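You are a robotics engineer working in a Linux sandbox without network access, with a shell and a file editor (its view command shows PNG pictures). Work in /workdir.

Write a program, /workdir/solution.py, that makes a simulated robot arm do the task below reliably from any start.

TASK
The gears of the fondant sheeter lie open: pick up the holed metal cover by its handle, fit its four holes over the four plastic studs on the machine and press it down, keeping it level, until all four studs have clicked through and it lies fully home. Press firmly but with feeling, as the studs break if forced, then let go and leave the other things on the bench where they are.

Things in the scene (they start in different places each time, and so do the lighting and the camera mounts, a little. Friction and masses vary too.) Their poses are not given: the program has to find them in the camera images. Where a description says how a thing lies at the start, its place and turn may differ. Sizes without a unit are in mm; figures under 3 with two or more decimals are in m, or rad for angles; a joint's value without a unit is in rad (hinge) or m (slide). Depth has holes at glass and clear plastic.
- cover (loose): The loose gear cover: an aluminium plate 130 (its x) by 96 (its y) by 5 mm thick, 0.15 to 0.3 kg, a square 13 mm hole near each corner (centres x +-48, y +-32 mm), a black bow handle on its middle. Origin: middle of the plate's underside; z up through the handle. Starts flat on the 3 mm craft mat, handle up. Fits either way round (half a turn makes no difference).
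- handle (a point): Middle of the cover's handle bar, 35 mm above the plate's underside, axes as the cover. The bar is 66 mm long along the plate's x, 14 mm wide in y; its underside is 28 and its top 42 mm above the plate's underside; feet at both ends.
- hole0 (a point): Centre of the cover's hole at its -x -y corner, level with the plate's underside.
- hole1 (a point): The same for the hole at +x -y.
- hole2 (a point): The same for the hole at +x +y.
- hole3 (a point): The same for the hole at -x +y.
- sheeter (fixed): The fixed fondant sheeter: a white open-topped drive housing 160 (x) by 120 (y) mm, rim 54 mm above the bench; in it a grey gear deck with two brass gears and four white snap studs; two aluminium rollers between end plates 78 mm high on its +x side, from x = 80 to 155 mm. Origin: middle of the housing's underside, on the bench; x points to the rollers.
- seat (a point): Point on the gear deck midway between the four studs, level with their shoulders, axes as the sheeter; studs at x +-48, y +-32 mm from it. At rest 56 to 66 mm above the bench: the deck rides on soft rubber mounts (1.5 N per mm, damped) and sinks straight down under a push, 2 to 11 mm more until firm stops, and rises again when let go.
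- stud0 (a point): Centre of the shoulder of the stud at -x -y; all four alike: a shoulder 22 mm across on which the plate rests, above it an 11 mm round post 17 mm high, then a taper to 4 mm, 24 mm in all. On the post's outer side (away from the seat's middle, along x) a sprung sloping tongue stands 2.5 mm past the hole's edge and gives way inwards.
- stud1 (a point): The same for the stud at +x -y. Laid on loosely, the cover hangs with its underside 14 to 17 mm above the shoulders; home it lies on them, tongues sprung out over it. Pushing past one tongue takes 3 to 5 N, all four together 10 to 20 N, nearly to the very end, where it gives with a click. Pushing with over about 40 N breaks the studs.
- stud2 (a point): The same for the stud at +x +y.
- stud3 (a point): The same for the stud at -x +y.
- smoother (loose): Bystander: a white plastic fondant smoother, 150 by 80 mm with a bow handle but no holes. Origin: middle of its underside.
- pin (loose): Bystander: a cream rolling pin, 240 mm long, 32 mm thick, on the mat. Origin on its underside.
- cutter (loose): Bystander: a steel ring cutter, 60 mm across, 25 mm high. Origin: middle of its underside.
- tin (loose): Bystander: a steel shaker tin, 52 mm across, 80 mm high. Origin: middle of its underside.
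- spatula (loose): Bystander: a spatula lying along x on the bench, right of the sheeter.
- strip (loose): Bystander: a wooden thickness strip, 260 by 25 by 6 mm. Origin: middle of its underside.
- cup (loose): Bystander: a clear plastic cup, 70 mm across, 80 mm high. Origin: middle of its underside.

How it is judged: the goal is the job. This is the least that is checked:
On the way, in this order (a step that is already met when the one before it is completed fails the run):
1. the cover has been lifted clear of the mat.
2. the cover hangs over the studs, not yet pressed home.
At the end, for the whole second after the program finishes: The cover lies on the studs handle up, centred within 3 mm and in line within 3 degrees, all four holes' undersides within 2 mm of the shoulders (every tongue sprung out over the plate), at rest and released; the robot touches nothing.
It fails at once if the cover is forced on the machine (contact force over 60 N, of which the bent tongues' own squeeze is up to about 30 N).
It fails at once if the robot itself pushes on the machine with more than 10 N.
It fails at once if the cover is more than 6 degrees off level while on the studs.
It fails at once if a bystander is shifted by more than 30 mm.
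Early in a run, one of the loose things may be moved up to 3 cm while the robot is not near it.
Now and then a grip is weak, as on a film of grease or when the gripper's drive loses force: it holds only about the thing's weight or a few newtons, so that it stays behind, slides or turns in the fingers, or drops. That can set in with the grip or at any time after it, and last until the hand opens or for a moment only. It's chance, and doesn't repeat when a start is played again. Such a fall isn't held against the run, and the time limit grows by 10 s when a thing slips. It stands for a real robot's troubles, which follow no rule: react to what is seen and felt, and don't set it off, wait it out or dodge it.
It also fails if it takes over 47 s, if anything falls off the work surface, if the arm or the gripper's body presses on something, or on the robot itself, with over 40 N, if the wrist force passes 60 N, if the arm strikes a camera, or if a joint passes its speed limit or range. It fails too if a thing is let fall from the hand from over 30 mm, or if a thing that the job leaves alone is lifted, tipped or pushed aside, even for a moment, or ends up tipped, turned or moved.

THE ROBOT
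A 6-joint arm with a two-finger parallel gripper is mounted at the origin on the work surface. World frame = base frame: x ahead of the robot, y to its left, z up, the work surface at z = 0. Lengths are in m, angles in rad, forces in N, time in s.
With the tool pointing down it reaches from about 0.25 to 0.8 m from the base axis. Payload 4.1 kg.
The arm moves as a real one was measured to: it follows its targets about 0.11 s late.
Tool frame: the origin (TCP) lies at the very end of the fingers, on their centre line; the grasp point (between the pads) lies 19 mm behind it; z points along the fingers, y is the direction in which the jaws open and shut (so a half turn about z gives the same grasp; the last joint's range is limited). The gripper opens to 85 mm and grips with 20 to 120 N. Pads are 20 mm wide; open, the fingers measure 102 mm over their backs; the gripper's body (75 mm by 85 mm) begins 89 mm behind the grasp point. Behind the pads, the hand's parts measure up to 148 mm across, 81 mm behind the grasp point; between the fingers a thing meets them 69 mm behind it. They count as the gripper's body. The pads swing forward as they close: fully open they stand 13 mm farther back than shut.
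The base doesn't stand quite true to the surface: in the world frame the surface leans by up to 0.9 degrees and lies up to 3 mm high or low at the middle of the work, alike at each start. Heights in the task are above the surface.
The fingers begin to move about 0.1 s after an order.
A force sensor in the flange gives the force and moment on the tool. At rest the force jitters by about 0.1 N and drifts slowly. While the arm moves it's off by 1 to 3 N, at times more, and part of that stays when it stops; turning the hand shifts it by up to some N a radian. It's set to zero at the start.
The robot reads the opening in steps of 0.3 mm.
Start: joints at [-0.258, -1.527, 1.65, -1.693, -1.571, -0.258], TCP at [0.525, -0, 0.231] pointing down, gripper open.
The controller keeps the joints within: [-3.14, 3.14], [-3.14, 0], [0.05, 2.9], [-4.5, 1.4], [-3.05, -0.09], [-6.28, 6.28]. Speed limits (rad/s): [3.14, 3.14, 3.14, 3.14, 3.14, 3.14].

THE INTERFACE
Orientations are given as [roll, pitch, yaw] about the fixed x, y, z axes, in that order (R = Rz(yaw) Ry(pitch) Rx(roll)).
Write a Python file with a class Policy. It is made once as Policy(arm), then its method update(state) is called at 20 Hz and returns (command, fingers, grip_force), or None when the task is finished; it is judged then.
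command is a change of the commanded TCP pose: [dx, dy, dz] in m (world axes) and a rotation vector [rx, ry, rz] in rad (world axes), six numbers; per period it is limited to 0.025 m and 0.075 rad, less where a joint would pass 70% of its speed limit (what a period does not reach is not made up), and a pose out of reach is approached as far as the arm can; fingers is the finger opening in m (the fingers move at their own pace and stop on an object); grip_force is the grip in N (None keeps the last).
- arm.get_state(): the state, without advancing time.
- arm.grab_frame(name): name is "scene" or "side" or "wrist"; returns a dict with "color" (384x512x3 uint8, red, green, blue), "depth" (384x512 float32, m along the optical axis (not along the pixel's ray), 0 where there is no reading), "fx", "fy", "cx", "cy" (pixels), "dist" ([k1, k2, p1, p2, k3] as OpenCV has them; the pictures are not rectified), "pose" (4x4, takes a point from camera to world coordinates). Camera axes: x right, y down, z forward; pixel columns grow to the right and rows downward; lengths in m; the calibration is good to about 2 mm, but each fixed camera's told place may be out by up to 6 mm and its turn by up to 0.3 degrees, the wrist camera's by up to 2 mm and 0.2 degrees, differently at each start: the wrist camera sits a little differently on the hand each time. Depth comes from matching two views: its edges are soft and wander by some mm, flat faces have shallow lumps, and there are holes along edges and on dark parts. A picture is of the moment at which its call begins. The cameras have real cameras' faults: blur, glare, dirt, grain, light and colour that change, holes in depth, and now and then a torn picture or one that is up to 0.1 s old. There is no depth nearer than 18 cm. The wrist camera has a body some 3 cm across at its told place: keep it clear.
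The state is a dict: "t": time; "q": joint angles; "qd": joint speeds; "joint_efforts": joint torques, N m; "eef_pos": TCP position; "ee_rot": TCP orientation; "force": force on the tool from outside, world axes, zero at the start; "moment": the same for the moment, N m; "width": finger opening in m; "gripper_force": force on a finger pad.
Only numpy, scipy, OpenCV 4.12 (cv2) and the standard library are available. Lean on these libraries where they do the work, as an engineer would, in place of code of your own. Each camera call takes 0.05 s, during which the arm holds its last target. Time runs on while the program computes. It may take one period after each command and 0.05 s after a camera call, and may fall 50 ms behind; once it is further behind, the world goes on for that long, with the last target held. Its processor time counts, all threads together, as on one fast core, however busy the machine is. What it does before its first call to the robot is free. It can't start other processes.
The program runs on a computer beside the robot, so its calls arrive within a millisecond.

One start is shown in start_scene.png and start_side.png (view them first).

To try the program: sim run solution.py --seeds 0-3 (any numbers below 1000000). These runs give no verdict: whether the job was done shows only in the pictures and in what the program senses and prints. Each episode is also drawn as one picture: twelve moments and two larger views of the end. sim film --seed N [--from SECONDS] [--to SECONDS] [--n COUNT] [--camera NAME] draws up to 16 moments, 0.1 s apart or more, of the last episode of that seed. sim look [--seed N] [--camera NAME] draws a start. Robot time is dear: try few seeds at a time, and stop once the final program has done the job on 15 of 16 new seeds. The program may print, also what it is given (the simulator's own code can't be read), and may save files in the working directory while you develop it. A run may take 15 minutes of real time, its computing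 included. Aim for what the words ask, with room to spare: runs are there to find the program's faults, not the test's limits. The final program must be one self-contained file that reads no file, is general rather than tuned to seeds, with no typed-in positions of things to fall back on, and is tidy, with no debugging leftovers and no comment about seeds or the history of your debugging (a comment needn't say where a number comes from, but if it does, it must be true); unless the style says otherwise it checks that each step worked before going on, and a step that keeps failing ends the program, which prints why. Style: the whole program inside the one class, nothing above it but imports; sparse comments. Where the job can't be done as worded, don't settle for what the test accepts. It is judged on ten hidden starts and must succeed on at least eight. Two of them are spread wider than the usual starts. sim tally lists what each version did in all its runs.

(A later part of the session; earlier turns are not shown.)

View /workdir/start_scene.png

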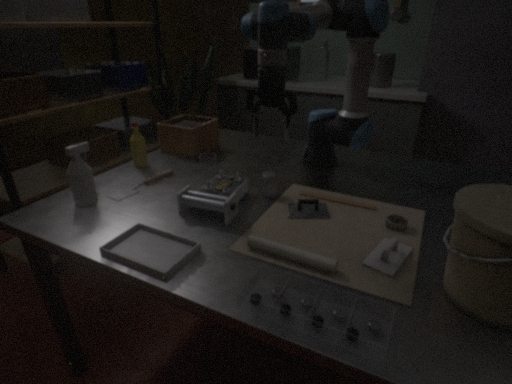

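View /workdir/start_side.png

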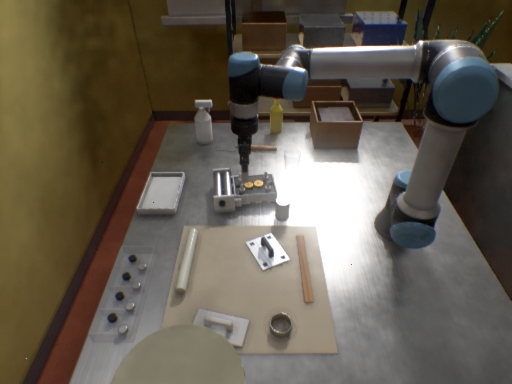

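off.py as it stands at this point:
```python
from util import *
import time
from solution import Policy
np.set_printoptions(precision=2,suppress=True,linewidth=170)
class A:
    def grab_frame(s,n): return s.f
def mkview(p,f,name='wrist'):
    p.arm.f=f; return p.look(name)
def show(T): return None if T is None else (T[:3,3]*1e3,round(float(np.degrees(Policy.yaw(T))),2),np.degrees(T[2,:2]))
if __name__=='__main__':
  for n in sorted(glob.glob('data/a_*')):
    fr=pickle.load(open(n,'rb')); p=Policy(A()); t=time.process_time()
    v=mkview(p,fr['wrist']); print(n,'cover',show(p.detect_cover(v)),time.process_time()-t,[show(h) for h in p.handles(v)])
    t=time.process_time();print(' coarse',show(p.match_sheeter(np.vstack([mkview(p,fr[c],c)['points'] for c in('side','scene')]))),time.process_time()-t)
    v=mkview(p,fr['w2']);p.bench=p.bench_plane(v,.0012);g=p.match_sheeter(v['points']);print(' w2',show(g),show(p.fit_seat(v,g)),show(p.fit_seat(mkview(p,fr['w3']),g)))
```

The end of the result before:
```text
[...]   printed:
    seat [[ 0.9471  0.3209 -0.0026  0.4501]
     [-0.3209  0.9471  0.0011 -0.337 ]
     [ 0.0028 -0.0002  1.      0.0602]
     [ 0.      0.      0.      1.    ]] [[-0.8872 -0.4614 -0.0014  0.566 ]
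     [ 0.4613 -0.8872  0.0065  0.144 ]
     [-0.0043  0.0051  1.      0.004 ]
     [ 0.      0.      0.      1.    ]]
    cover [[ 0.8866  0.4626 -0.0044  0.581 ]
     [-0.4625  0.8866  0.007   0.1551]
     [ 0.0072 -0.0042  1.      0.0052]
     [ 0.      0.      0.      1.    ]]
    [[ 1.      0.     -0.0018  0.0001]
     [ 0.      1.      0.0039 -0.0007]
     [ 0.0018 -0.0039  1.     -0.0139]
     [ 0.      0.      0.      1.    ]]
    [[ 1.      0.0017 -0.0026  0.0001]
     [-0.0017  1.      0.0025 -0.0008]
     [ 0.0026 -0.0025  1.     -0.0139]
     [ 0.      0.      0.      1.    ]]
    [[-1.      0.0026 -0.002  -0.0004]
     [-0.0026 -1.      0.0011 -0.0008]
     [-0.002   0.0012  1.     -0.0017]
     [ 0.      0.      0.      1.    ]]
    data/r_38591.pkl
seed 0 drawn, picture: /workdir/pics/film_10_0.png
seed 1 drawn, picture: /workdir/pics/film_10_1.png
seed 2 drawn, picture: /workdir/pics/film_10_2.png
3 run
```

View /workdir/pics/film_10_0.png

```bash
cd /workdir; cat > lg.py <<'E'
from off import *
import sys
d=pickle.load(open(sys.argv[1],'rb'));t0,t1,k=map(float,sys.argv[2:5])
S=d['seat']
for st,T,fi,h in [l for l in d['log'] if t0<=l[0]['t']<=t1][::int(k)]:
    print('%.2f'%st['t'],Policy.local(S,st['eef_pos'])*1e3,'cmd-act',(T[:3,3]-st['eef_pos'])*1e3,'F',np.round(st['force']@S[:3,:3],1),'M',st['moment']@S[:3,:3],'w %.1f g %.0f'%(st['width']*1e3,st['gripper_force']),fi)
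E
python3 lg.py data/r_48435.pkl 6.5 20 2; python3 lg.py data/r_12104.pkl 12.5 19 2;python3 lg.py data/r_38591.pkl 13 20 2
cat > fr.py <<'E'
from off import *
import sys
ims=[]
for n in sys.argv[2:]:
  d=pickle.load(open(n,'rb'))
  for name,st,f in eval("[d['frames'][i] for i in %s]"%sys.argv[1]):
    a=f['color'][...,::-1].copy();cv2.putText(a,'%.1f'%st['t'],(5,20),0,.7,(0,0,255),2)
    z=np.median(cloud(f)[100:200,220:290,2])
    ims.append(np.vstack([a,hcol(f,z-.02,z+.04)]))
while len(ims)%4: ims.append(ims[0]*0)
cv2.imwrite('v0.png',np.vstack([np.hstack(ims[i:i+4]) for i in range(0,len(ims),4)]))
E
python3 fr.py "[4,8,10,11]" data/r_48435.pkl data/r_12104.pkl
```

View /workdir/v0.png

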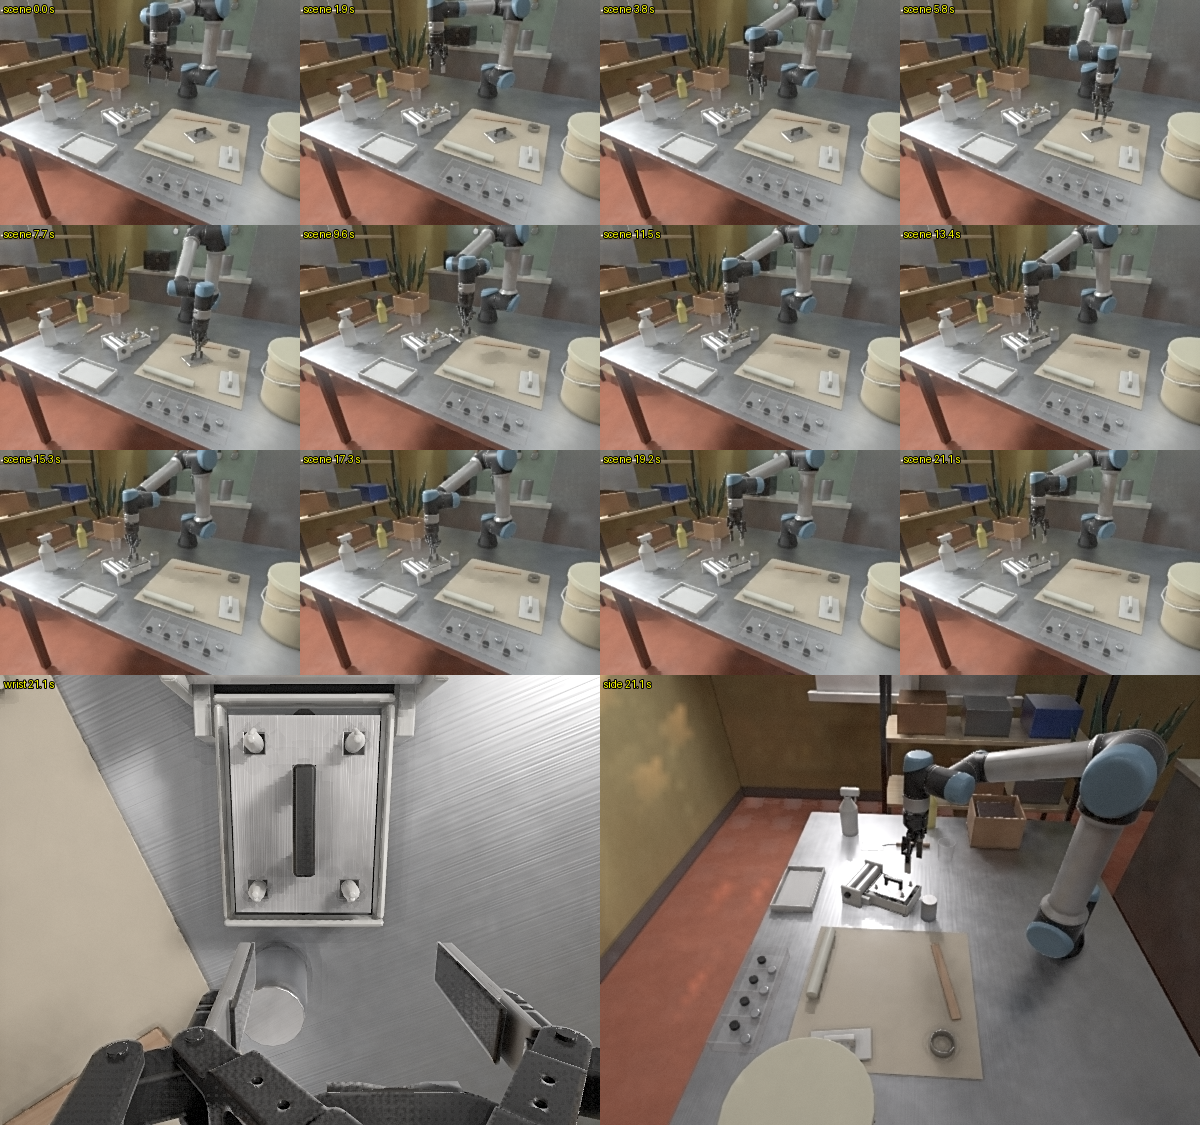

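```text
6.53 [-152.49  330.04  -43.81] cmd-act [ 0.12  0.04 -1.75] F [ 3.9 -1.  -0.8] M [-0.04 -0.12 -0.03] w 50.1 g 0 0.05
6.62 [-152.49  330.04  -45.36] cmd-act [ 0.11  0.03 -0.2 ] F [ 3.4 -0.5  0.2] M [-0.03 -0.12 -0.03] w 50.1 g 0 0
6.72 [-152.43  330.09  -45.55] cmd-act [ 0.03  0.01 -0.01] F [ 3.9 -0.   0.2] M [-0.02 -0.12 -0.03] w 50.1 g 0 0
6.83 [-152.41  330.1   -45.56] cmd-act [0. 0. 0.] F [3.6 0.1 0.1] M [-0.02 -0.11 -0.03] w 36.5 g 0 0
6.92 [-152.41  330.1   -45.56] cmd-act [0. 0. 0.] F [ 3.4  0.2 -0.1] M [-0.03 -0.13 -0.02] w 21.6 g 0 0
7.03 [-152.12  330.27  -45.12] cmd-act [-0.32 -0.04 -0.45] F [ 0.4 -2.2 12. ] M [-0.72  0.93 -0.02] w 8.2 g 101 0
7.12 [-152.08  330.29  -45.05] cmd-act [-0.37 -0.05 -0.51] F [ 2.8 -1.4  6.8] M [-0.33  0.22 -0.03] w 8.2 g 102 0
7.22 [-152.08  330.29  -45.05] cmd-act [-0.37 -0.05 -0.51] F [ 2.7 -1.1  6.9] M [-0.32  0.23 -0.04] w 8.2 g 102 0
7.33 [-152.08  330.29  -45.05] cmd-act [-0.37 -0.05 -0.51] F [ 2.9 -0.9  6.9] M [-0.35  0.23 -0.03] w 8.2 g 102 0
7.42 [-152.08  330.29  -45.05] cmd-act [-0.37 -0.05 -0.51] F [ 2.7 -1.1  6.5] M [-0.34  0.23 -0.04] w 8.2 g 102 0
7.53 [-152.08  330.29  -45.05] cmd-act [-0.37 -0.05  0.6 ] F [ 2.8 -1.1  6.7] M [-0.34  0.22 -0.05] w 8.2 g 102 0
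7.62 [-152.29  330.16  -44.85] cmd-act [-0.17 -0.05  7.16] F [ 4.  -0.2 -3.4] M [-0.04 -0.16 -0.02] w 8.2 g 100 0
7.72 [-152.66  329.92  -41.32] cmd-act [ 0.24 -0.01 11.79] F [ 3.6 -0.2 -3.8] M [-0.05 -0.13 -0.04] w 8.2 g 100 0
7.83 [-152.53  329.99  -34.05] cmd-act [ 0.11 -0.    8.49] F [ 3.8 -0.6 -2.5] M [-0.07 -0.11 -0.05] w 8.2 g 100 0
7.92 [-152.38  330.12  -27.93] cmd-act [-0.05 -0.02  2.37] F [ 4.1 -0.3 -2.2] M [-0.05 -0.14 -0.04] w 8.2 g 101 0
8.03 [-152.41  330.1   -25.98] cmd-act [ 0.01 -0.    0.42] F [ 3.9 -0.6 -2.2] M [-0.05 -0.13 -0.02] w 8.2 g 100 0
8.12 [-152.48  330.06  -25.73] cmd-act [0.09 0.02 0.17] F [ 4.  -0.2 -2.4] M [-0.03 -0.14 -0.04] w 8.2 g 100 0
8.28 [-152.56  330.01  -25.68] cmd-act [ 0.14 -0.02  7.52] F [ 4.1 -0.1 -2.8] M [-0.02 -0.14 -0.04] w 8.2 g 100 0
8.38 [-152.77  329.86  -22.38] cmd-act [ 0.3  -0.07 22.36] F [ 3.7 -1.1 -4.6] M [-0.05 -0.11 -0.04] w 8.2 g 100 0
8.47 [-152.76  329.87   -9.77] cmd-act [ 0.21 -0.15 32.49] F [ 4.  -0.9 -3.5] M [-0.06 -0.16 -0.04] w 8.2 g 100 0
8.57 [-152.5   330.03   10.24] cmd-act [-0.09 -0.21 33.68] F [ 4.1 -1.  -3.9] M [-0.07 -0.11 -0.04] w 8.2 g 100 0
8.68 [-152.28  330.18   32.08] cmd-act [-0.3  -0.21 25.38] F [ 4.8 -0.9 -2.3] M [-0.04 -0.16 -0.05] w 8.2 g 101 0
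8.78 [-152.15  330.27   49.65] cmd-act [-0.3  -1.31  9.76] F [ 5.1 -0.1 -0.9] M [-0.04 -0.12 -0.03] w 8.2 g 101 0
8.88 [-151.96  329.8    57.7 ] cmd-act [ 0.16 -9.73  1.52] F [ 3.4  0.3 -2.2] M [ 0.09 -0.07 -0.04] w 8.2 g 101 0
8.97 [-150.06  325.     59.02] cmd-act [  0.99 -21.29  -0.14] F [ 4.1 -0.1 -1.6] M [ 0.13 -0.05 -0.03] w 8.2 g 100 0
9.07 [-144.84  313.56   58.97] cmd-act [  1.54 -31.91  -0.51] F [ 3.4  0.4 -1.9] M [ 0.12 -0.06 -0.03] w 8.2 g 100 0
9.18 [-136.55  295.78   58.71] cmd-act [  1.87 -40.67  -0.74] F [ 3.2  0.8 -1.6] M [ 0.12 -0.06 -0.03] w 8.2 g 100 0
9.28 [-125.77  272.69   58.34] cmd-act [  2.07 -47.46  -0.9 ] F [ 3.3  0.8 -1.6] M [ 0.08 -0.09 -0.03] w 8.2 g 100 0
9.38 [-113.07  245.46   57.91] cmd-act [  2.18 -52.26  -1.02] F [ 3.   0.1 -1.8] M [ 0.05 -0.08 -0.02] w 8.2 g 100 0
9.47 [-99.01 215.23  57.42] cmd-act [  2.22 -55.07  -1.09] F [ 3.8 -0.1 -1.7] M [ 0.   -0.12 -0.04] w 8.2 g 100 0
9.57 [-84.14 183.19  56.91] cmd-act [  2.18 -55.89  -1.13] F [ 3.1  0.5 -2. ] M [ 0.02 -0.07 -0.03] w 8.2 g 100 0
9.68 [-69.03 150.49  56.36] cmd-act [  2.11 -54.71  -1.09] F [ 3.8 -0.4 -1.4] M [-0.02 -0.11 -0.05] w 8.2 g 100 0
9.78 [-54.18 118.29  55.81] cmd-act [  1.98 -51.53  -1.01] F [ 3.2 -0.1 -2.4] M [-0.08 -0.12 -0.02] w 8.2 g 101 0
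9.88 [-40.15  87.77  55.29] cmd-act [  1.8  -46.33  -0.87] F [ 2.5 -0.4 -1.7] M [-0.11 -0.13 -0.03] w 8.2 g 101 0
9.97 [-27.47  60.1   54.84] cmd-act [  1.55 -39.11  -0.72] F [ 1.3 -0.4 -2.2] M [-0.13 -0.13 -0.02] w 8.2 g 101 0
10.07 [-16.68  36.45  54.43] cmd-act [  1.24 -29.88  -0.49] F [ 2.1  0.5 -2.5] M [-0.13 -0.11 -0.02] w 8.2 g 101 0
10.18 [-8.29 18.01 54.11] cmd-act [  0.83 -18.62  -0.22] F [ 2.6 -0.8 -2.5] M [-0.21 -0.15 -0.02] w 8.2 g 101 0
10.28 [-2.83  5.96 53.95] cmd-act [ 0.38 -6.59  0.  ] F [ 2.8 -1.7 -2.1] M [-0.22 -0.16 -0.02] w 8.2 g 101 0
10.38 [-0.62  1.04 53.79] cmd-act [ 0.18 -1.2   0.2 ] F [ 2.1  0.1 -1.9] M [-0.09 -0.08 -0.01] w 8.2 g 100 0
10.47 [-0.21  0.12 53.79] cmd-act [ 0.14 -0.19  0.21] F [ 2.1  0.9 -2.3] M [ 0.01 -0.06 -0.02] w 8.2 g 100 0
10.57 [-0.14  0.02 53.81] cmd-act [ 0.15  0.01 -0.56] F [ 1.5  0.8 -2.3] M [ 0.01 -0.06 -0.03] w 8.2 g 100 0
10.72 [-0.08  0.07 53.54] cmd-act [ 0.28  0.46 -4.59] F [ 1.7  0.6 -1.5] M [ 0.02 -0.05 -0.03] w 8.2 g 101 0
10.82 [-0.02  0.35 50.99] cmd-act [ 0.32  0.69 -6.35] F [ 2.  -0.3 -1.2] M [-0.01 -0.06 -0.03] w 8.2 g 101 0
10.93 [-0.12  0.8  46.75] cmd-act [ 0.24  0.28 -2.88] F [ 2.  -0.1 -3. ] M [-0.01 -0.05 -0.02] w 8.2 g 100 0
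11.03 [-0.23  1.08 44.24] cmd-act [ 0.22 -0.04 -0.36] F [ 2.4  0.1 -2.4] M [-0.03 -0.07 -0.03] w 8.2 g 100 0
11.12 [-0.18  1.13 43.76] cmd-act [ 0.15 -0.07  0.12] F [ 2.2 -0.3 -2.4] M [-0.03 -0.08 -0.  ] w 8.2 g 100 0
11.22 [-0.15  1.14 43.71] cmd-act [ 0.12 -0.06 -0.23] F [ 2.2 -0.2 -2.3] M [-0.04 -0.06 -0.02] w 8.2 g 100 0
11.32 [-0.12  1.14 43.57] cmd-act [ 0.1  -0.05 -0.89] F [ 1.7 -0.4 -2.5] M [-0.04 -0.05 -0.02] w 8.2 g 100 0
11.43 [-0.13  1.14 42.93] cmd-act [ 0.11 -0.05 -1.05] F [ 2.2 -0.2 -2.5] M [-0.02 -0.06 -0.02] w 8.2 g 100 0
11.53 [-0.14  1.15 42.14] cmd-act [ 0.12 -0.06 -1.06] F [ 2.   0.1 -2.2] M [-0.01 -0.07 -0.02] w 8.2 g 100 0
11.62 [-0.14  1.14 41.34] cmd-act [ 0.12 -0.05 -1.07] F [ 1.8  0.2 -1.5] M [-0.01 -0.06 -0.03] w 8.2 g 100 0
11.72 [-0.14  1.14 40.55] cmd-act [ 0.12 -0.05 -1.07] F [ 2.5  0.2 -1.7] M [-0.01 -0.08 -0.02] w 8.2 g 100 0
11.82 [-0.14  1.14 39.75] cmd-act [ 0.12 -0.05 -1.07] F [ 2.6  0.4 -1.7] M [ 0.   -0.06 -0.03] w 8.2 g 100 0
11.93 [-0.14  1.15 38.95] cmd-act [ 0.12 -0.06 -1.07] F [ 2.8  0.3 -1.8] M [ 0.02 -0.09 -0.04] w 8.2 g 100 0
12.03 [-0.14  1.14 38.15] cmd-act [ 0.12 -0.05 -1.07] F [ 2.7 -0.4 -2.5] M [-0.04 -0.1  -0.02] w 8.2 g 100 0
12.12 [-0.14  1.14 37.34] cmd-act [ 0.12 -0.05 -1.07] F [ 2.8  0.1 -1.9] M [-0.02 -0.09 -0.02] w 8.2 g 100 0
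12.22 [-0.14  1.14 36.54] cmd-act [ 0.12 -0.05 -1.07] F [ 2.   0.5 -2. ] M [-0.02 -0.08 -0.02] w 8.2 g 100 0
12.32 [-0.14  1.14 35.75] cmd-act [ 0.12 -0.05 -1.07] F [ 1.4  0.7 -1.8] M [-0.   -0.04 -0.02] w 8.2 g 100 0
12.43 [-0.14  1.15 34.95] cmd-act [ 0.12 -0.06 -1.07] F [ 1.8  0.4 -2.1] M [-0.01 -0.05 -0.02] w 8.2 g 100 0
12.53 [-0.14  1.15 34.15] cmd-act [ 0.12 -0.06 -1.07] F [ 2.3  0.5 -1.9] M [-0.01 -0.08 -0.01] w 8.2 g 100 0
12.62 [-0.14  1.14 33.34] cmd-act [ 0.12 -0.06 -1.07] F [ 2.3  0.5 -1.9] M [ 0.   -0.07 -0.01] w 8.2 g 100 0
12.72 [-0.12  1.14 32.56] cmd-act [ 0.1  -0.04 -1.08] F [ 2.3  0.6 -1.6] M [-0.   -0.14 -0.  ] w 8.2 g 100 0
12.82 [-0.08  1.14 31.79] cmd-act [ 0.07 -0.02 -1.11] F [ 3.2  0.8 -1.5] M [-0.   -0.25 -0.02] w 8.2 g 101 0
12.93 [-0.02  1.13 31.03] cmd-act [ 0.01  0.   -1.16] F [ 3.4  0.1 -1.2] M [-0.03 -0.38 -0.01] w 8.2 g 101 0
13.03 [ 0.04  1.12 30.28] cmd-act [-0.04  0.03 -1.2 ] F [ 3.9 -0.3 -0.9] M [-0.03 -0.47 -0.  ] w 8.2 g 101 0
13.12 [ 0.1   1.12 29.54] cmd-act [-0.09  0.06 -1.27] F [3.5 0.2 0.3] M [-0.02 -0.46  0.  ] w 8.2 g 101 0
13.22 [ 0.13  1.12 28.8 ] cmd-act [-0.12  0.08 -1.33] F [ 3.2 -0.3  0.9] M [-0.02 -0.39  0.01] w 8.2 g 101 0
13.32 [ 0.15  1.11 28.05] cmd-act [-0.14  0.09 -1.37] F [ 2.5 -0.8  1.5] M [-0.03 -0.28  0.  ] w 8.2 g 101 0
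13.43 [ 0.18  1.1  27.3 ] cmd-act [-0.16  0.1  -1.42] F [1.8 0.1 2.4] M [-0.01 -0.22  0.01] w 8.2 g 101 0
13.53 [ 0.19  1.11 26.53] cmd-act [-0.17  0.1  -1.46] F [1.6 0.2 3.1] M [-0.01 -0.14 -0.01] w 8.2 g 101 0
13.62 [ 0.21  1.1  25.76] cmd-act [-0.18  0.12 -1.49] F [ 2.3 -0.4  2.8] M [-0.02 -0.15  0.  ] w 8.2 g 101 0
13.72 [ 0.23  1.1  25.  ] cmd-act [-0.2   0.13 -1.52] F [ 2.2 -0.2  3.1] M [-0.01 -0.14 -0.01] w 8.2 g 101 0
13.82 [ 0.24  1.09 24.23] cmd-act [-0.21  0.14 -1.55] F [2.3 0.1 3.8] M [ 0.01 -0.11 -0.01] w 8.2 g 101 0
13.93 [ 0.26  1.09 23.46] cmd-act [-0.23  0.15 -1.58] F [1.9 0.  4.7] M [-0.   -0.05 -0.01] w 8.2 g 101 0
14.03 [ 0.29  1.09 22.69] cmd-act [-0.25  0.16 -1.62] F [1.6 0.4 4.6] M [ 0.   -0.04 -0.01] w 8.2 g 101 0
14.12 [ 0.31  1.08 21.92] cmd-act [-0.27  0.17 -1.65] F [1.5 0.6 5.2] M [ 0.03 -0.   -0.01] w 8.2 g 101 0
14.22 [ 0.33  1.08 21.15] cmd-act [-0.28  0.18 -1.68] F [1.4 0.6 5.8] M [-0.    0.02 -0.02] w 8.2 g 101 0
14.32 [ 0.34  1.08 20.38] cmd-act [-0.3   0.19 -1.71] F [1.6 0.3 5.9] M [ 0.    0.04 -0.03] w 8.2 g 101 0
14.43 [ 0.37  1.08 19.62] cmd-act [-0.32  0.2  -1.74] F [ 1.8 -0.3  6.3] M [-0.02  0.07 -0.01] w 8.2 g 101 0
14.53 [ 0.39  1.07 18.85] cmd-act [-0.33  0.22 -1.77] F [ 1.6 -0.1  7.3] M [ 0.02  0.06 -0.01] w 8.2 g 101 0
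14.62 [ 0.4   1.07 18.08] cmd-act [-0.35  0.23 -1.8 ] F [ 1.8 -0.5  6.8] M [ 0.01  0.11 -0.01] w 8.2 g 101 0
14.72 [ 0.42  1.07 17.3 ] cmd-act [-0.37  0.23 -1.83] F [ 1.4 -0.1  7.2] M [ 0.    0.12 -0.01] w 8.2 g 102 0
14.82 [ 0.45  1.06 16.55] cmd-act [-0.39  0.25 -1.87] F [1.4 0.  7.7] M [-0.02  0.16 -0.01] w 8.2 g 102 0
14.93 [ 0.27  1.08 15.51] cmd-act [-0.23  0.17 -1.63] F [ 3.1 -0.2  2.7] M [-0.04 -0.23 -0.03] w 8.2 g 101 0
15.03 [ 0.29  1.09 14.67] cmd-act [-0.26  0.17 -1.59] F [2.5 0.1 3.5] M [ 0.   -0.24 -0.01] w 8.2 g 101 0
15.12 [ 0.3   1.08 13.87] cmd-act [-0.27  0.17 -1.59] F [ 2.  -0.1  4.1] M [ 0.01 -0.26 -0.  ] w 8.2 g 101 0
15.22 [ 0.45  1.1  13.  ] cmd-act [-0.41  0.21 -1.52] F [9.8 0.  0.9] M [ 0.07 -2.62  0.01] w 8.2 g 101 0
15.32 [ 0.3   1.07 12.18] cmd-act [-0.26  0.18 -1.49] F [3.7 0.1 3.4] M [-0.07 -0.28 -0.02] w 8.2 g 101 0
15.43 [ 0.31  1.07 11.46] cmd-act [-0.26  0.19 -1.58] F [ 3.3 -0.   4.5] M [-0.06 -0.08 -0.01] w 8.2 g 101 0
15.53 [ 0.32  1.07 10.73] cmd-act [-0.27  0.19 -1.64] F [ 2.1 -0.4  5.2] M [-0.08  0.07 -0.01] w 8.2 g 101 0
15.62 [0.33 1.06 9.99] cmd-act [-0.28  0.2  -1.71] F [2.5 0.5 6.5] M [-0.05  0.24 -0.01] w 8.2 g 101 0
15.72 [0.33 1.06 9.25] cmd-act [-0.28  0.21 -1.76] F [2.  0.8 7.8] M [-0.03  0.41 -0.01] w 8.2 g 102 0
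15.82 [0.37 1.05 8.62] cmd-act [-0.32  0.23 -1.67] F [-4.2  0.9 18.1] M [ 0.05  1.99 -0.03] w 8.2 g 103 0
15.93 [0.64 1.03 8.54] cmd-act [-0.55  0.35 -1.63] F [-5.6  1.5 23.6] M [ 0.13  2.32 -0.01] w 8.2 g 103 0
16.02 [0.75 1.02 8.53] cmd-act [-0.66  0.4  -1.56] F [-5.7  1.3 25.2] M [0.12 2.42 0.  ] w 8.2 g 104 0
16.12 [0.76 1.02 8.53] cmd-act [-0.66  0.4  -1.52] F [-5.4  1.5 24. ] M [ 0.12  2.31 -0.01] w 8.2 g 103 0
16.23 [0.75 1.02 8.54] cmd-act [-0.66  0.4  -1.53] F [-5.   1.5 23.4] M [ 0.11  2.17 -0.01] w 8.2 g 103 0
16.32 [0.75 1.02 8.54] cmd-act [-0.66  0.4  -1.54] F [-5.3  1.3 23.6] M [0.12 2.19 0.01] w 8.2 g 103 0
16.43 [0.76 1.02 8.54] cmd-act [-0.66  0.4  -1.55] F [-5.3  1.5 23.7] M [0.12 2.2  0.01] w 8.2 g 103 0
16.52 [0.76 1.02 8.54] cmd-act [-0.66  0.4  -1.54] F [-5.4  1.5 23.9] M [0.11 2.21 0.01] w 8.2 g 103 0
16.62 [0.76 1.02 8.54] cmd-act [-0.66  0.4  -1.54] F [-5.2  1.4 23.7] M [0.11 2.22 0.  ] w 8.2 g 103 0
16.73 [0.76 1.02 8.54] cmd-act [-0.66  0.4  -1.55] F [-5.2  1.5 23.5] M [ 0.11  2.22 -0.01] w 8.2 g 103 0
16.82 [0.76 1.02 8.54] cmd-act [-0.66  0.4  -1.55] F [-5.1  1.3 23.7] M [ 0.11  2.21 -0.01] w 8.2 g 103 0
16.93 [0.75 1.02 8.54] cmd-act [-0.66  0.4  -1.39] F [-5.1  1.4 23.7] M [ 0.12  2.21 -0.02] w 8.2 g 103 0
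17.02 [0.75 1.03 8.57] cmd-act [-0.66  0.39 -0.57] F [-3.9  1.3 21.2] M [0.09 1.83 0.  ] w 8.2 g 103 0
17.12 [0.66 1.04 8.69] cmd-act [-0.59  0.34  0.16] F [2.6 1.  8.7] M [-0.04 -0.02  0.01] w 8.2 g 102 0
17.23 [0.56 1.04 9.06] cmd-act [-0.5   0.3  -0.06] F [4.  0.5 5.2] M [-0.1  -0.41 -0.  ] w 8.2 g 101 0
17.32 [0.53 1.03 9.44] cmd-act [-0.46  0.3  -0.45] F [3.9 0.3 4.8] M [-0.13 -0.37  0.  ] w 8.2 g 101 0
17.43 [0.56 1.02 9.56] cmd-act [-0.49  0.32 -0.56] F [4.4 0.  5.2] M [-0.12 -0.47 -0.02] w 8.2 g 101 0
17.52 [0.57 1.03 9.58] cmd-act [-0.49  0.31 -0.59] F [ 4.2 -0.   5.3] M [-0.13 -0.48 -0.02] w 8.2 g 101 0.05
17.62 [0.56 1.02 9.58] cmd-act [-0.49  0.32 -0.58] F [ 4.4 -0.2  5.1] M [-0.15 -0.48 -0.  ] w 8.2 g 101 0.05
17.73 [0.08 1.11 9.14] cmd-act [-0.07  0.05 -0.15] F [ 1.5  0.5 -0.6] M [-0.01 -0.04 -0.03] w 21.6 g 0 0.05
17.82 [-0.01  1.13  9.01] cmd-act [ 0.    0.   -0.01] F [ 1.9  0.5 -0. ] M [ 0.01 -0.04 -0.01] w 36.8 g 0 0.05
17.93 [-0.01  1.13  9.  ] cmd-act [-0.    0.   -0.01] F [ 1.6  0.6 -0.1] M [-0.   -0.06 -0.02] w 49.6 g 0 0.05
18.02 [-0.01  1.13  9.  ] cmd-act [-0.  0.  0.] F [1.9 0.7 0.2] M [ 0.   -0.04 -0.01] w 50.1 g 0 0.05
18.12 [-0.01  1.13  9.  ] cmd-act [-0.  0.  0.] F [1.6 0.7 0. ] M [ 0.01 -0.06 -0.02] w 50.1 g 0 0.05
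18.23 [-0.01  1.13  9.  ] cmd-act [-0.  0.  0.] F [ 1.8  0.3 -0. ] M [-0.01 -0.05 -0.02] w 50.1 g 0 0.05
18.32 [-0.01  1.13  9.  ] cmd-act [-0.01 -0.01  1.68] F [ 1.8  0.4 -0. ] M [-0.   -0.06  0.  ] w 50.1 g 0 0.05
18.43 [-0.13  1.13  9.66] cmd-act [ 0.04 -0.14 12.3 ] F [ 1.7  0.3 -0.5] M [ 0.   -0.06 -0.01] w 50.1 g 0 0.05
18.52 [-0.28  1.12 16.09] cmd-act [ 0.11 -0.26 22.91] F [ 2.2 -0.  -0.8] M [-0.01 -0.08 -0.04] w 50.1 g 0 0.05
18.62 [-0.12  1.12 29.89] cmd-act [-0.06 -0.23 26.15] F [ 0.8  1.4 -2. ] M [ 0.   -0.06 -0.  ] w 50.1 g 0 0.05
18.73 [ 0.11  1.11 46.73] cmd-act [-0.24 -0.08 20.59] F [ 1.7  0.3 -0.7] M [-0.03 -0.04 -0.01] w 50.1 g 0 0.05
18.82 [ 0.29  1.09 60.98] cmd-act [-2.09  0.22  8.51] F [1.4 0.8 0.4] M [-0.03 -0.04 -0.01] w 50.1 g 0 0.085
18.93 [-0.48  0.85 67.86] cmd-act [-13.21   1.13   4.96] F [ 3.9  0.5 -0. ] M [ 0.03 -0.21 -0.03] w 50.1 g 0 0.085
19.02 [-7.46 -1.29 70.92] cmd-act [-23.99   1.89   6.97] F [ 4.1  0.6 -0.4] M [ 0.05 -0.22 -0.04] w 63.5 g 0 0.085
19.12 [-21.45  -5.76  75.27] cmd-act [-27.4    2.17   7.72] F [ 2.5 -0.6  0.1] M [ 0.01 -0.12 -0.02] w 78.4 g 0 0.085
19.23 [-38.27 -11.14  80.45] cmd-act [-21.72   1.77   5.96] F [2.  0.3 0.3] M [-0.02 -0.04 -0.03] w 85.1 g 0 0.085
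19.32 [-52.4  -15.61  84.77] cmd-act [-8.7   0.75  2.22] F [ 1.4 -0.6 -0.2] M [-0.08  0.09 -0.01] w 85.1 g 0 0.085
19.43 [-58.99 -17.68  86.79] cmd-act [-1.8   0.19  0.24] F [ 2.1  0.5 -0.1] M [-0.03  0.02 -0.02] w 85.1 g 0 0.085
19.52 [-60.4  -18.12  87.11] cmd-act [-0.32  0.07 -0.08] F [ 3.   0.5 -0.1] M [ 0.   -0.07 -0.02] w 85.1 g 0 0.085
19.62 [-60.67 -18.18  87.08] cmd-act [-0.05  0.02 -0.04] F [3.1 1.4 0.1] M [ 0.05 -0.1  -0.04] w 85.1 g 0 0.085
19.73 [-60.72 -18.18  87.05] cmd-act [-0.01  0.01 -0.01] F [2.9 1.2 0.4] M [ 0.03 -0.1  -0.03] w 85.1 g 0 0.085
12.53 [-0.64 -1.01 36.6 ] cmd-act [ 0.15 -0.11 -0.98] F [ 1.6  1.2 -1.6] M [-0.01 -0.03  0.02] w 8.2 g 101 0
12.63 [-0.64 -1.   35.79] cmd-act [ 0.15 -0.12 -0.97] F [ 1.6  1.7 -1.1] M [ 0.01 -0.02  0.03] w 8.2 g 101 0
12.73 [-0.64 -1.   35.  ] cmd-act [ 0.15 -0.12 -0.98] F [ 1.5  1.4 -1.3] M [ 0.01 -0.03  0.05] w 8.2 g 101 0
12.83 [-0.65 -1.01 34.2 ] cmd-act [ 0.16 -0.11 -0.97] F [ 1.8  1.  -2.2] M [ 0.   -0.03  0.03] w 8.2 g 101 0
12.93 [-0.64 -1.   33.4 ] cmd-act [ 0.15 -0.11 -0.97] F [ 2.1  1.4 -2.3] M [ 0.   -0.01  0.03] w 8.2 g 101 0
13.03 [-0.63 -1.01 32.61] cmd-act [ 0.14 -0.12 -0.98] F [ 2.1  0.7 -1.7] M [ 0.   -0.08  0.  ] w 8.2 g 101 0
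13.13 [-0.58 -1.01 31.83] cmd-act [ 0.1  -0.13 -1.01] F [ 2.2  0.7 -1.5] M [ 0.01 -0.2   0.02] w 8.2 g 101 0
13.23 [-0.54 -1.02 31.07] cmd-act [ 0.05 -0.13 -1.04] F [ 2.3  1.1 -1.4] M [ 0.03 -0.29 -0.  ] w 8.2 g 101 0
13.33 [-0.51 -1.05 30.31] cmd-act [ 0.02 -0.12 -1.09] F [ 3.   1.2 -0.9] M [ 0.03 -0.3  -0.03] w 8.2 g 101 0
13.43 [-0.51 -1.07 29.55] cmd-act [ 0.   -0.1  -1.13] F [ 2.8  1.2 -0.2] M [ 0.01 -0.24 -0.07] w 8.2 g 101 0
13.53 [-0.51 -1.1  28.79] cmd-act [-0.01 -0.07 -1.17] F [2.8 1.2 0.3] M [ 0.04 -0.21 -0.08] w 8.2 g 101 0
13.63 [-0.49 -1.14 28.04] cmd-act [-0.04 -0.05 -1.22] F [2.4 0.8 0. ] M [ 0.04 -0.21 -0.07] w 8.2 g 101 0
13.73 [-0.47 -1.16 27.29] cmd-act [-0.07 -0.03 -1.27] F [2.6 1.6 0.6] M [ 0.04 -0.19 -0.05] w 8.2 g 101 0
13.83 [-0.45 -1.19 26.54] cmd-act [-0.1  -0.01 -1.32] F [2.9 1.2 0.8] M [ 0.07 -0.17 -0.03] w 8.2 g 101 0
13.93 [-0.44 -1.22 25.8 ] cmd-act [-0.11  0.02 -1.38] F [2.2 1.8 1.2] M [ 0.06 -0.11 -0.01] w 8.2 g 101 0
14.03 [-0.43 -1.26 25.04] cmd-act [-0.13  0.05 -1.42] F [2.3 1.6 1.9] M [ 0.05 -0.13 -0.01] w 8.2 g 101 0
14.13 [-0.43 -1.28 24.27] cmd-act [-0.14  0.06 -1.44] F [2.  1.6 2.6] M [ 0.06 -0.1  -0.02] w 8.2 g 101 0
14.23 [-0.42 -1.3  23.51] cmd-act [-0.16  0.08 -1.48] F [2.6 1.4 3.4] M [ 0.05 -0.1  -0.02] w 8.2 g 101 0
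14.33 [-0.4  -1.32 22.75] cmd-act [-0.19  0.1  -1.52] F [1.7 1.  3.7] M [ 0.05 -0.08 -0.03] w 8.2 g 101 0
14.43 [-0.39 -1.35 21.99] cmd-act [-0.2   0.12 -1.56] F [1.7 1.5 3.3] M [ 0.06 -0.07 -0.  ] w 8.2 g 101 0
14.53 [-0.38 -1.37 21.22] cmd-act [-0.22  0.13 -1.59] F [1.7 1.5 4. ] M [ 0.06 -0.07 -0.02] w 8.2 g 101 0
14.63 [-0.37 -1.39 20.45] cmd-act [-0.24  0.15 -1.63] F [2.  1.3 4.5] M [ 0.07 -0.05 -0.  ] w 8.2 g 101 0
14.73 [-0.35 -1.42 19.69] cmd-act [-0.26  0.17 -1.67] F [2.  1.5 5.4] M [ 0.06 -0.04 -0.  ] w 8.2 g 102 0
14.83 [-0.35 -1.44 18.93] cmd-act [-0.28  0.19 -1.71] F [2.2 1.6 5.7] M [ 0.1  -0.03 -0.01] w 8.2 g 102 0
14.93 [-0.34 -1.46 18.16] cmd-act [-0.29  0.2  -1.74] F [1.3 2.2 6.3] M [ 0.1  -0.02 -0.01] w 8.2 g 102 0
15.03 [-0.32 -1.49 17.41] cmd-act [-0.32  0.22 -1.79] F [1.6 1.2 7. ] M [ 0.15 -0.01 -0.03] w 8.2 g 102 0
15.13 [-0.35 -1.43 16.51] cmd-act [-0.27  0.18 -1.69] F [ 1.6 -0.4  2.4] M [-0.28 -0.12 -0.04] w 8.2 g 101 0
15.23 [-0.42 -1.32 15.48] cmd-act [-0.16  0.1  -1.46] F [2.  1.  1.9] M [-0.04 -0.15 -0.03] w 8.2 g 101 0
15.33 [-0.42 -1.28 14.65] cmd-act [-0.15  0.07 -1.43] F [2.  0.7 1.4] M [-0.02 -0.14 -0.03] w 8.2 g 101 0
15.43 [-0.43 -1.27 13.84] cmd-act [-0.14  0.06 -1.42] F [2.4 0.7 2. ] M [-0.01 -0.13 -0.02] w 8.2 g 101 0
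15.53 [-0.73 -1.06 12.66] cmd-act [ 0.21 -0.04 -1.04] F [1.3 1.2 0.8] M [0.18 0.05 0.04] w 8.2 g 101 0
15.63 [-0.54 -1.18 12.14] cmd-act [-0.01  0.01 -1.31] F [0.5 1.3 1.9] M [0.31 0.15 0.02] w 8.2 g 101 0
15.73 [-0.5  -1.21 11.44] cmd-act [-0.05  0.03 -1.42] F [0.6 2.3 3.3] M [0.39 0.19 0.05] w 8.2 g 101 0
15.83 [-0.48 -1.24 10.72] cmd-act [-0.08  0.05 -1.5 ] F [0.2 2.6 4.5] M [0.46 0.22 0.04] w 8.2 g 101 0
15.93 [-0.45 -1.28 10.  ] cmd-act [-0.12  0.07 -1.58] F [-0.2  3.   5.8] M [0.54 0.27 0.03] w 8.2 g 102 0
16.03 [-0.4  -1.33  9.32] cmd-act [-0.18  0.11 -1.62] F [-1.5  3.5 11.1] M [0.81 0.38 0.03] w 8.2 g 102 0
16.13 [-0.21 -1.62  9.22] cmd-act [-0.47  0.3  -1.78] F [-3.1  6.1 20.9] M [1.69 1.04 0.03] w 8.2 g 103 0
16.23 [-0.14 -1.7   9.17] cmd-act [-0.56  0.36 -1.7 ] F [-4.3  7.7 25.3] M [2.18 1.41 0.01] w 8.2 g 104 0
16.33 [-0.13 -1.72  9.17] cmd-act [-0.58  0.37 -1.63] F [-4.3  7.9 25.3] M [2.22 1.42 0.01] w 8.2 g 104 0
16.43 [-0.13 -1.71  9.18] cmd-act [-0.58  0.37 -1.61] F [-4.1  7.5 24.3] M [2.09 1.34 0.  ] w 8.2 g 104 0
16.53 [-0.13 -1.71  9.19] cmd-act [-0.58  0.36 -1.62] F [-3.8  7.5 23.6] M [ 2.04  1.3  -0.  ] w 8.2 g 104 0
16.63 [-0.13 -1.71  9.18] cmd-act [-0.58  0.36 -1.63] F [-3.8  7.2 23.4] M [2.03 1.29 0.04] w 8.2 g 104 0
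16.73 [-0.13 -1.71  9.18] cmd-act [-0.57  0.36 -1.63] F [-4.   7.2 24.1] M [2.05 1.32 0.02] w 8.2 g 104 0
16.83 [-0.13 -1.71  9.18] cmd-act [-0.58  0.36 -1.63] F [-4.1  7.3 23.7] M [2.06 1.32 0.01] w 8.2 g 104 0
16.93 [-0.13 -1.71  9.18] cmd-act [-0.58  0.36 -1.63] F [-3.9  7.4 23.8] M [2.04 1.31 0.01] w 8.2 g 104 0
17.03 [-0.13 -1.71  9.18] cmd-act [-0.57  0.36 -1.62] F [-3.9  7.2 24.1] M [2.07 1.32 0.  ] w 8.2 g 104 0
17.13 [-0.13 -1.71  9.18] cmd-act [-0.58  0.36 -1.61] F [-4.2  7.4 24. ] M [2.05 1.31 0.01] w 8.2 g 104 0
17.23 [-0.13 -1.71  9.19] cmd-act [-0.57  0.36 -1.1 ] F [-3.9  7.1 23.7] M [1.99 1.26 0.01] w 8.2 g 104 0
17.33 [-0.16 -1.64  9.26] cmd-act [-0.53  0.31 -0.21] F [-2.   4.8 16.4] M [1.28 0.7  0.03] w 8.2 g 103 0
17.43 [-0.21 -1.53  9.4 ] cmd-act [-0.44  0.22  0.18] F [2.  0.5 5. ] M [-0.05 -0.34 -0.  ] w 8.2 g 102 0
17.53 [-0.26 -1.47  9.77] cmd-act [-0.37  0.19 -0.2 ] F [ 2.6 -0.   3.9] M [-0.12 -0.38 -0.01] w 8.2 g 101 0
17.63 [-0.24 -1.5   9.99] cmd-act [-0.4   0.21 -0.42] F [2.7 0.2 4.2] M [-0.2  -0.44  0.01] w 8.2 g 101 0
17.73 [-0.25 -1.5  10.03] cmd-act [-0.39  0.21 -0.46] F [2.6 0.1 4.2] M [-0.2  -0.43  0.01] w 8.2 g 101 0
17.83 [-0.24 -1.5  10.04] cmd-act [-0.4   0.21 -0.47] F [2.5 0.4 4.2] M [-0.19 -0.44  0.  ] w 8.2 g 101 0.05
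17.93 [-0.35 -1.39  9.9 ] cmd-act [-0.26  0.14 -0.33] F [1.6 0.8 0.8] M [-0.18 -0.05  0.02] w 14.4 g 0 0.05
18.03 [-0.54 -1.17  9.6 ] cmd-act [-0.    0.   -0.02] F [1.1 1.2 0.2] M [ 0.02 -0.02  0.04] w 29.3 g 0 0.05
18.13 [-0.54 -1.17  9.58] cmd-act [-0.  0. -0.] F [1.  1.4 0.3] M [0.02 0.01 0.03] w 44.2 g 0 0.05
18.23 [-0.54 -1.17  9.58] cmd-act [-0.  0. -0.] F [1.1 1.2 0.1] M [-0.   -0.01  0.02] w 50.1 g 0 0.05
18.33 [-0.54 -1.17  9.58] cmd-act [-0.  0. -0.] F [ 1.1  1.1 -0.1] M [ 0.02 -0.01  0.03] w 50.1 g 0 0.05
18.43 [-0.54 -1.17  9.58] cmd-act [-0.  0. -0.] F [ 0.9  1.1 -0. ] M [0.03 0.   0.03] w 50.1 g 0 0.05
18.53 [-0.54 -1.17  9.58] cmd-act [-0.  0. -0.] F [1.3 1.2 0.4] M [0.02 0.01 0.02] w 50.1 g 0 0.05
18.63 [-0.56 -1.14  9.61] cmd-act [ 0.01 -0.01  6.2 ] F [ 1.5  1.3 -0.1] M [ 0.01 -0.02  0.03] w 50.1 g 0 0.05
18.73 [-0.68 -0.97 12.38] cmd-act [ 0.14 -0.11 18.31] F [ 1.3  0.2 -1.7] M [0.01 0.02 0.01] w 50.1 g 0 0.05
18.83 [-0.68 -0.99 22.83] cmd-act [ 0.11 -0.09 25.63] F [ 1.3  1.  -0.5] M [ 0.01 -0.01  0.  ] w 50.1 g 0 0.05
18.93 [-0.55 -1.18 38.84] cmd-act [-0.07  0.04 24.49] F [ 1.6 -0.  -0.1] M [ 0.    0.02 -0.01] w 50.1 g 0 0.05
13.03 [-0.23  0.84 40.8 ] cmd-act [ 0.09 -0.11 -1.05] F [ 0.2 -0.7 -2.4] M [0.02 0.01 0.  ] w 8.7 g 101 0
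13.13 [-0.22  0.85 40.  ] cmd-act [ 0.09 -0.11 -1.05] F [-0.1 -1.1 -1.7] M [ 0.01  0.01 -0.  ] w 8.7 g 101 0
13.23 [-0.23  0.85 39.2 ] cmd-act [ 0.09 -0.11 -1.05] F [-0.5 -1.1 -1.8] M [ 0.01  0.02 -0.01] w 8.7 g 101 0
13.33 [-0.23  0.85 38.4 ] cmd-act [ 0.09 -0.11 -1.05] F [-0.1 -1.2 -1.6] M [0.   0.01 0.01] w 8.7 g 101 0
13.43 [-0.23  0.85 37.6 ] cmd-act [ 0.09 -0.11 -1.05] F [-0.2 -1.7 -1.7] M [ 0.01 -0.    0.  ] w 8.7 g 101 0
13.53 [-0.23  0.85 36.8 ] cmd-act [ 0.09 -0.11 -1.05] F [-0.6 -0.9 -1.6] M [-0.    0.01  0.01] w 8.7 g 101 0
13.63 [-0.22  0.85 36.  ] cmd-act [ 0.09 -0.11 -1.05] F [ 0.6 -0.5 -1.6] M [-0. -0.  0.] w 8.7 g 101 0
13.73 [-0.22  0.85 35.2 ] cmd-act [ 0.09 -0.11 -1.05] F [ 0.2 -0.5 -2. ] M [0.01 0.01 0.01] w 8.7 g 101 0
13.83 [-0.23  0.85 34.4 ] cmd-act [ 0.09 -0.11 -1.05] F [ 0.7 -0.7 -2. ] M [0.02 0.02 0.03] w 8.7 g 101 0
13.93 [-0.23  0.85 33.6 ] cmd-act [ 0.09 -0.11 -1.05] F [ 0.9 -0.7 -2.4] M [0.01 0.01 0.03] w 8.7 g 101 0
14.03 [-0.23  0.85 32.8 ] cmd-act [ 0.09 -0.11 -1.05] F [ 0.3 -0.9 -2.6] M [0.01 0.01 0.01] w 8.7 g 101 0
14.13 [-0.21  0.84 32.01] cmd-act [ 0.08 -0.09 -1.06] F [ 0.6 -0.4 -1.8] M [ 0.   -0.06  0.  ] w 8.7 g 101 0
14.23 [-0.16  0.84 31.24] cmd-act [ 0.03 -0.08 -1.09] F [ 0.9 -0.3 -1.7] M [ 0.02 -0.16 -0.01] w 8.7 g 101 0
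14.33 [-0.11  0.83 30.48] cmd-act [-0.01 -0.06 -1.13] F [ 0.9  0.1 -1.3] M [ 0.01 -0.3  -0.01] w 8.7 g 101 0
14.43 [-0.06  0.82 29.73] cmd-act [-0.06 -0.03 -1.18] F [ 1.1 -0.6 -1.1] M [ 0.03 -0.38 -0.03] w 8.7 g 101 0
14.53 [-0.02  0.8  28.99] cmd-act [-0.09  0.   -1.24] F [ 0.9 -0.6 -0.4] M [ 0.05 -0.34 -0.04] w 8.7 g 101 0
14.63 [ 0.01  0.77 28.25] cmd-act [-0.11  0.04 -1.3 ] F [ 1.2 -0.2  1.1] M [ 0.04 -0.29 -0.04] w 8.7 g 101 0
14.73 [ 0.04  0.75 27.51] cmd-act [-0.13  0.07 -1.36] F [ 0.9 -0.3  1.3] M [ 0.06 -0.22 -0.03] w 8.7 g 101 0
14.83 [ 0.06  0.73 26.76] cmd-act [-0.14  0.1  -1.42] F [ 0.2 -0.9  1.9] M [ 0.06 -0.18 -0.02] w 8.7 g 101 0
14.93 [ 0.07  0.71 26.01] cmd-act [-0.14  0.12 -1.46] F [ 0.3 -0.4  2.1] M [ 0.05 -0.1  -0.01] w 8.7 g 101 0
15.03 [ 0.08  0.69 25.24] cmd-act [-0.15  0.14 -1.49] F [-0.2 -0.6  3.2] M [ 0.04 -0.1  -0.03] w 8.7 g 101 0
15.13 [ 0.1   0.67 24.47] cmd-act [-0.16  0.16 -1.53] F [-0.7 -0.6  3.7] M [ 0.06 -0.06 -0.02] w 8.7 g 101 0
15.23 [ 0.12  0.66 23.7 ] cmd-act [-0.17  0.18 -1.56] F [-0.1 -0.7  4.3] M [ 0.05 -0.05 -0.01] w 8.7 g 101 0
15.33 [ 0.13  0.64 22.94] cmd-act [-0.18  0.2  -1.59] F [-0.5 -0.2  4.5] M [ 0.03 -0.02 -0.03] w 8.7 g 102 0
15.43 [ 0.15  0.63 22.18] cmd-act [-0.2   0.22 -1.63] F [ 0.2 -0.4  5.3] M [ 0.03 -0.01  0.  ] w 8.7 g 102 0
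15.53 [ 0.17  0.61 21.41] cmd-act [-0.21  0.24 -1.66] F [-0.6 -0.4  6. ] M [ 0.03  0.02 -0.02] w 8.7 g 102 0
15.63 [ 0.19  0.6  20.64] cmd-act [-0.22  0.26 -1.69] F [-0.8 -0.3  6.1] M [ 0.03  0.04 -0.02] w 8.7 g 102 0
15.73 [ 0.21  0.58 19.88] cmd-act [-0.23  0.28 -1.73] F [-0.3 -0.9  6.7] M [ 0.05  0.07 -0.01] w 8.7 g 102 0
15.83 [ 0.23  0.57 19.12] cmd-act [-0.25  0.3  -1.77] F [-0.7 -0.2  6.7] M [ 0.05  0.11 -0.  ] w 8.7 g 102 0
15.93 [ 0.25  0.54 18.37] cmd-act [-0.26  0.33 -1.82] F [-1.   0.   7.8] M [ 0.04  0.12 -0.02] w 8.7 g 102 0
16.03 [ 0.28  0.51 17.62] cmd-act [-0.28  0.37 -1.85] F [-1.1 -0.5  9. ] M [ 0.04  0.15 -0.03] w 8.7 g 102 0
16.13 [ 0.26  0.51 16.83] cmd-act [-0.26  0.37 -1.83] F [-1.4 -1.   5.9] M [-0.08  0.21 -0.01] w 8.7 g 102 0
16.23 [ 0.12  0.57 15.82] cmd-act [-0.15  0.26 -1.61] F [ 1.4 -1.7  3.6] M [-0.17 -0.15 -0.03] w 8.7 g 102 0
16.33 [ 0.16  0.62 14.99] cmd-act [-0.2   0.23 -1.59] F [ 0.6 -0.6  3.7] M [-0.02 -0.17 -0.01] w 8.7 g 102 0
16.43 [ 0.16  0.63 14.19] cmd-act [-0.21  0.22 -1.59] F [ 0.8 -0.5  3.3] M [ 0.01 -0.17 -0.02] w 8.7 g 102 0
16.53 [ 0.17  0.64 13.38] cmd-act [-0.22  0.21 -1.58] F [ 1.1 -0.8  3.5] M [-0.   -0.2  -0.01] w 8.7 g 102 0
16.63 [ 0.51  0.73 12.57] cmd-act [-0.57  0.23 -1.57] F [ 7.2 -0.6 -0.5] M [ 0.01 -2.31 -0.  ] w 8.7 g 101 0
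16.73 [ 0.15  0.74 11.67] cmd-act [-0.23  0.11 -1.47] F [ 1.5 -0.8  3.3] M [ 0.24 -0.18 -0.01] w 8.7 g 102 0
16.83 [ 0.16  0.73 10.96] cmd-act [-0.24  0.12 -1.56] F [ 0.7 -0.5  4.6] M [ 0.31 -0.01 -0.02] w 8.7 g 102 0
16.93 [ 0.17  0.73 10.23] cmd-act [-0.25  0.12 -1.63] F [-0.2 -0.6  6.1] M [0.41 0.14 0.  ] w 8.7 g 102 0
17.03 [0.18 0.73 9.48] cmd-act [-0.25  0.13 -1.68] F [-0.1  0.   5.7] M [ 0.52  0.3  -0.02] w 8.7 g 102 0
17.13 [0.31 0.63 9.17] cmd-act [-0.35  0.27 -1.7 ] F [-5.2  2.3 19.1] M [1.13 1.65 0.01] w 8.7 g 103 0
17.23 [0.51 0.5  9.11] cmd-act [-0.49  0.46 -1.7 ] F [-6.7  3.  23.6] M [1.32 1.99 0.01] w 8.7 g 104 0
17.33 [0.59 0.45 9.1 ] cmd-act [-0.56  0.53 -1.67] F [-7.3  3.2 24.7] M [ 1.35  2.09 -0.01] w 8.7 g 104 0
17.43 [0.61 0.44 9.11] cmd-act [-0.57  0.54 -1.65] F [-7.   2.8 24.8] M [1.33 2.06 0.  ] w 8.7 g 104 0
17.53 [0.6  0.44 9.11] cmd-act [-0.56  0.54 -1.65] F [-6.7  2.9 23.9] M [1.29 2.02 0.01] w 8.7 g 104 0
17.63 [0.6  0.44 9.11] cmd-act [-0.56  0.54 -1.66] F [-6.7  2.8 24. ] M [1.3  2.01 0.  ] w 8.7 g 104 0
17.73 [0.6  0.44 9.11] cmd-act [-0.56  0.54 -1.66] F [-6.7  2.9 24.3] M [ 1.31  2.01 -0.  ] w 8.7 g 104 0
17.83 [0.61 0.44 9.11] cmd-act [-0.57  0.54 -1.65] F [-6.7  3.  24.1] M [1.31 2.02 0.  ] w 8.7 g 104 0
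17.93 [0.6  0.44 9.11] cmd-act [-0.56  0.54 -1.65] F [-6.9  2.9 24.3] M [ 1.32  2.01 -0.01] w 8.7 g 104 0
18.03 [0.6  0.44 9.11] cmd-act [-0.56  0.54 -1.65] F [-6.8  2.9 24.2] M [ 1.3   2.01 -0.01] w 8.7 g 104 0
18.13 [0.6  0.44 9.11] cmd-act [-0.56  0.54 -1.65] F [-6.7  3.  24. ] M [1.3  2.   0.02] w 8.7 g 104 0
18.23 [0.6  0.44 9.1 ] cmd-act [-0.56  0.54 -1.5 ] F [-6.7  2.9 24.3] M [ 1.31  2.   -0.  ] w 8.7 g 104 0
18.33 [0.6  0.45 9.14] cmd-act [-0.56  0.53 -0.68] F [-5.7  2.5 21.6] M [1.15 1.69 0.01] w 8.7 g 104 0
18.43 [0.52 0.52 9.25] cmd-act [-0.52  0.45  0.06] F [-0.2 -0.  10. ] M [0.37 0.12 0.01] w 8.7 g 102 0
18.53 [0.35 0.57 9.47] cmd-act [-0.36  0.34 -0.02] F [ 1.5 -1.3  3.6] M [-0.03 -0.34 -0.01] w 8.7 g 102 0
18.63 [0.29 0.58 9.81] cmd-act [-0.32  0.31 -0.35] F [ 1.4 -0.9  3.7] M [-0.02 -0.34 -0.01] w 8.7 g 102 0
18.73 [0.32 0.56 9.91] cmd-act [-0.34  0.34 -0.46] F [ 1.8 -1.2  3.9] M [-0.06 -0.4  -0.01] w 8.7 g 102 0
18.83 [0.32 0.55 9.93] cmd-act [-0.33  0.34 -0.48] F [ 1.9 -1.3  4.3] M [-0.07 -0.4  -0.  ] w 8.7 g 102 0.05
18.93 [0.32 0.55 9.94] cmd-act [-0.33  0.34 -0.48] F [ 1.8 -1.4  4.2] M [-0.07 -0.42  0.  ] w 8.7 g 102 0.05
19.03 [-0.06  0.75  9.55] cmd-act [-0.03  0.04 -0.09] F [-0.6 -0.6 -0.3] M [0.02 0.02 0.01] w 22.1 g 0 0.05
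19.13 [-0.1   0.77  9.47] cmd-act [-0.01  0.   -0.01] F [-0.6 -0.6 -0.3] M [0.02 0.01 0.01] w 37.0 g 0 0.05
19.23 [-0.1   0.77  9.46] cmd-act [-0.    0.   -0.01] F [-0.4 -0.7 -0.4] M [ 0.02 -0.    0.01] w 49.6 g 0 0.05
19.33 [-0.1   0.77  9.46] cmd-act [-0.    0.   -0.01] F [-0.4 -0.7 -0.4] M [ 0.01  0.01 -0.  ] w 50.1 g 0 0.05
19.43 [-0.1   0.77  9.46] cmd-act [-0.    0.   -0.01] F [-0.5 -0.7 -0.3] M [ 0.02 -0.01 -0.02] w 50.1 g 0 0.05
19.53 [-0.11  0.77  9.45] cmd-act [0.   0.   0.01] F [-0.3 -0.6 -0.5] M [-0.  0.  0.] w 50.1 g 0 0.05
19.63 [-0.1   0.77  9.46] cmd-act [-0.01  0.    1.67] F [-0.3 -0.7 -0.3] M [0.02 0.01 0.  ] w 50.1 g 0 0.05
19.73 [-0.21  0.83 10.12] cmd-act [ 0.04 -0.07 12.3 ] F [ 0.1 -1.2 -1.2] M [ 0.03  0.01 -0.01] w 50.1 g 0 0.05
19.83 [-0.35  0.9  16.53] cmd-act [ 0.13 -0.17 22.93] F [-0.  -1.3 -1.6] M [0.02 0.02 0.  ] w 50.1 g 0 0.05
19.93 [-0.21  0.81 30.34] cmd-act [ 0.02 -0.04 26.16] F [ 0.4 -0.8 -1.2] M [0.02 0.01 0.02] w 50.1 g 0 0.05
```

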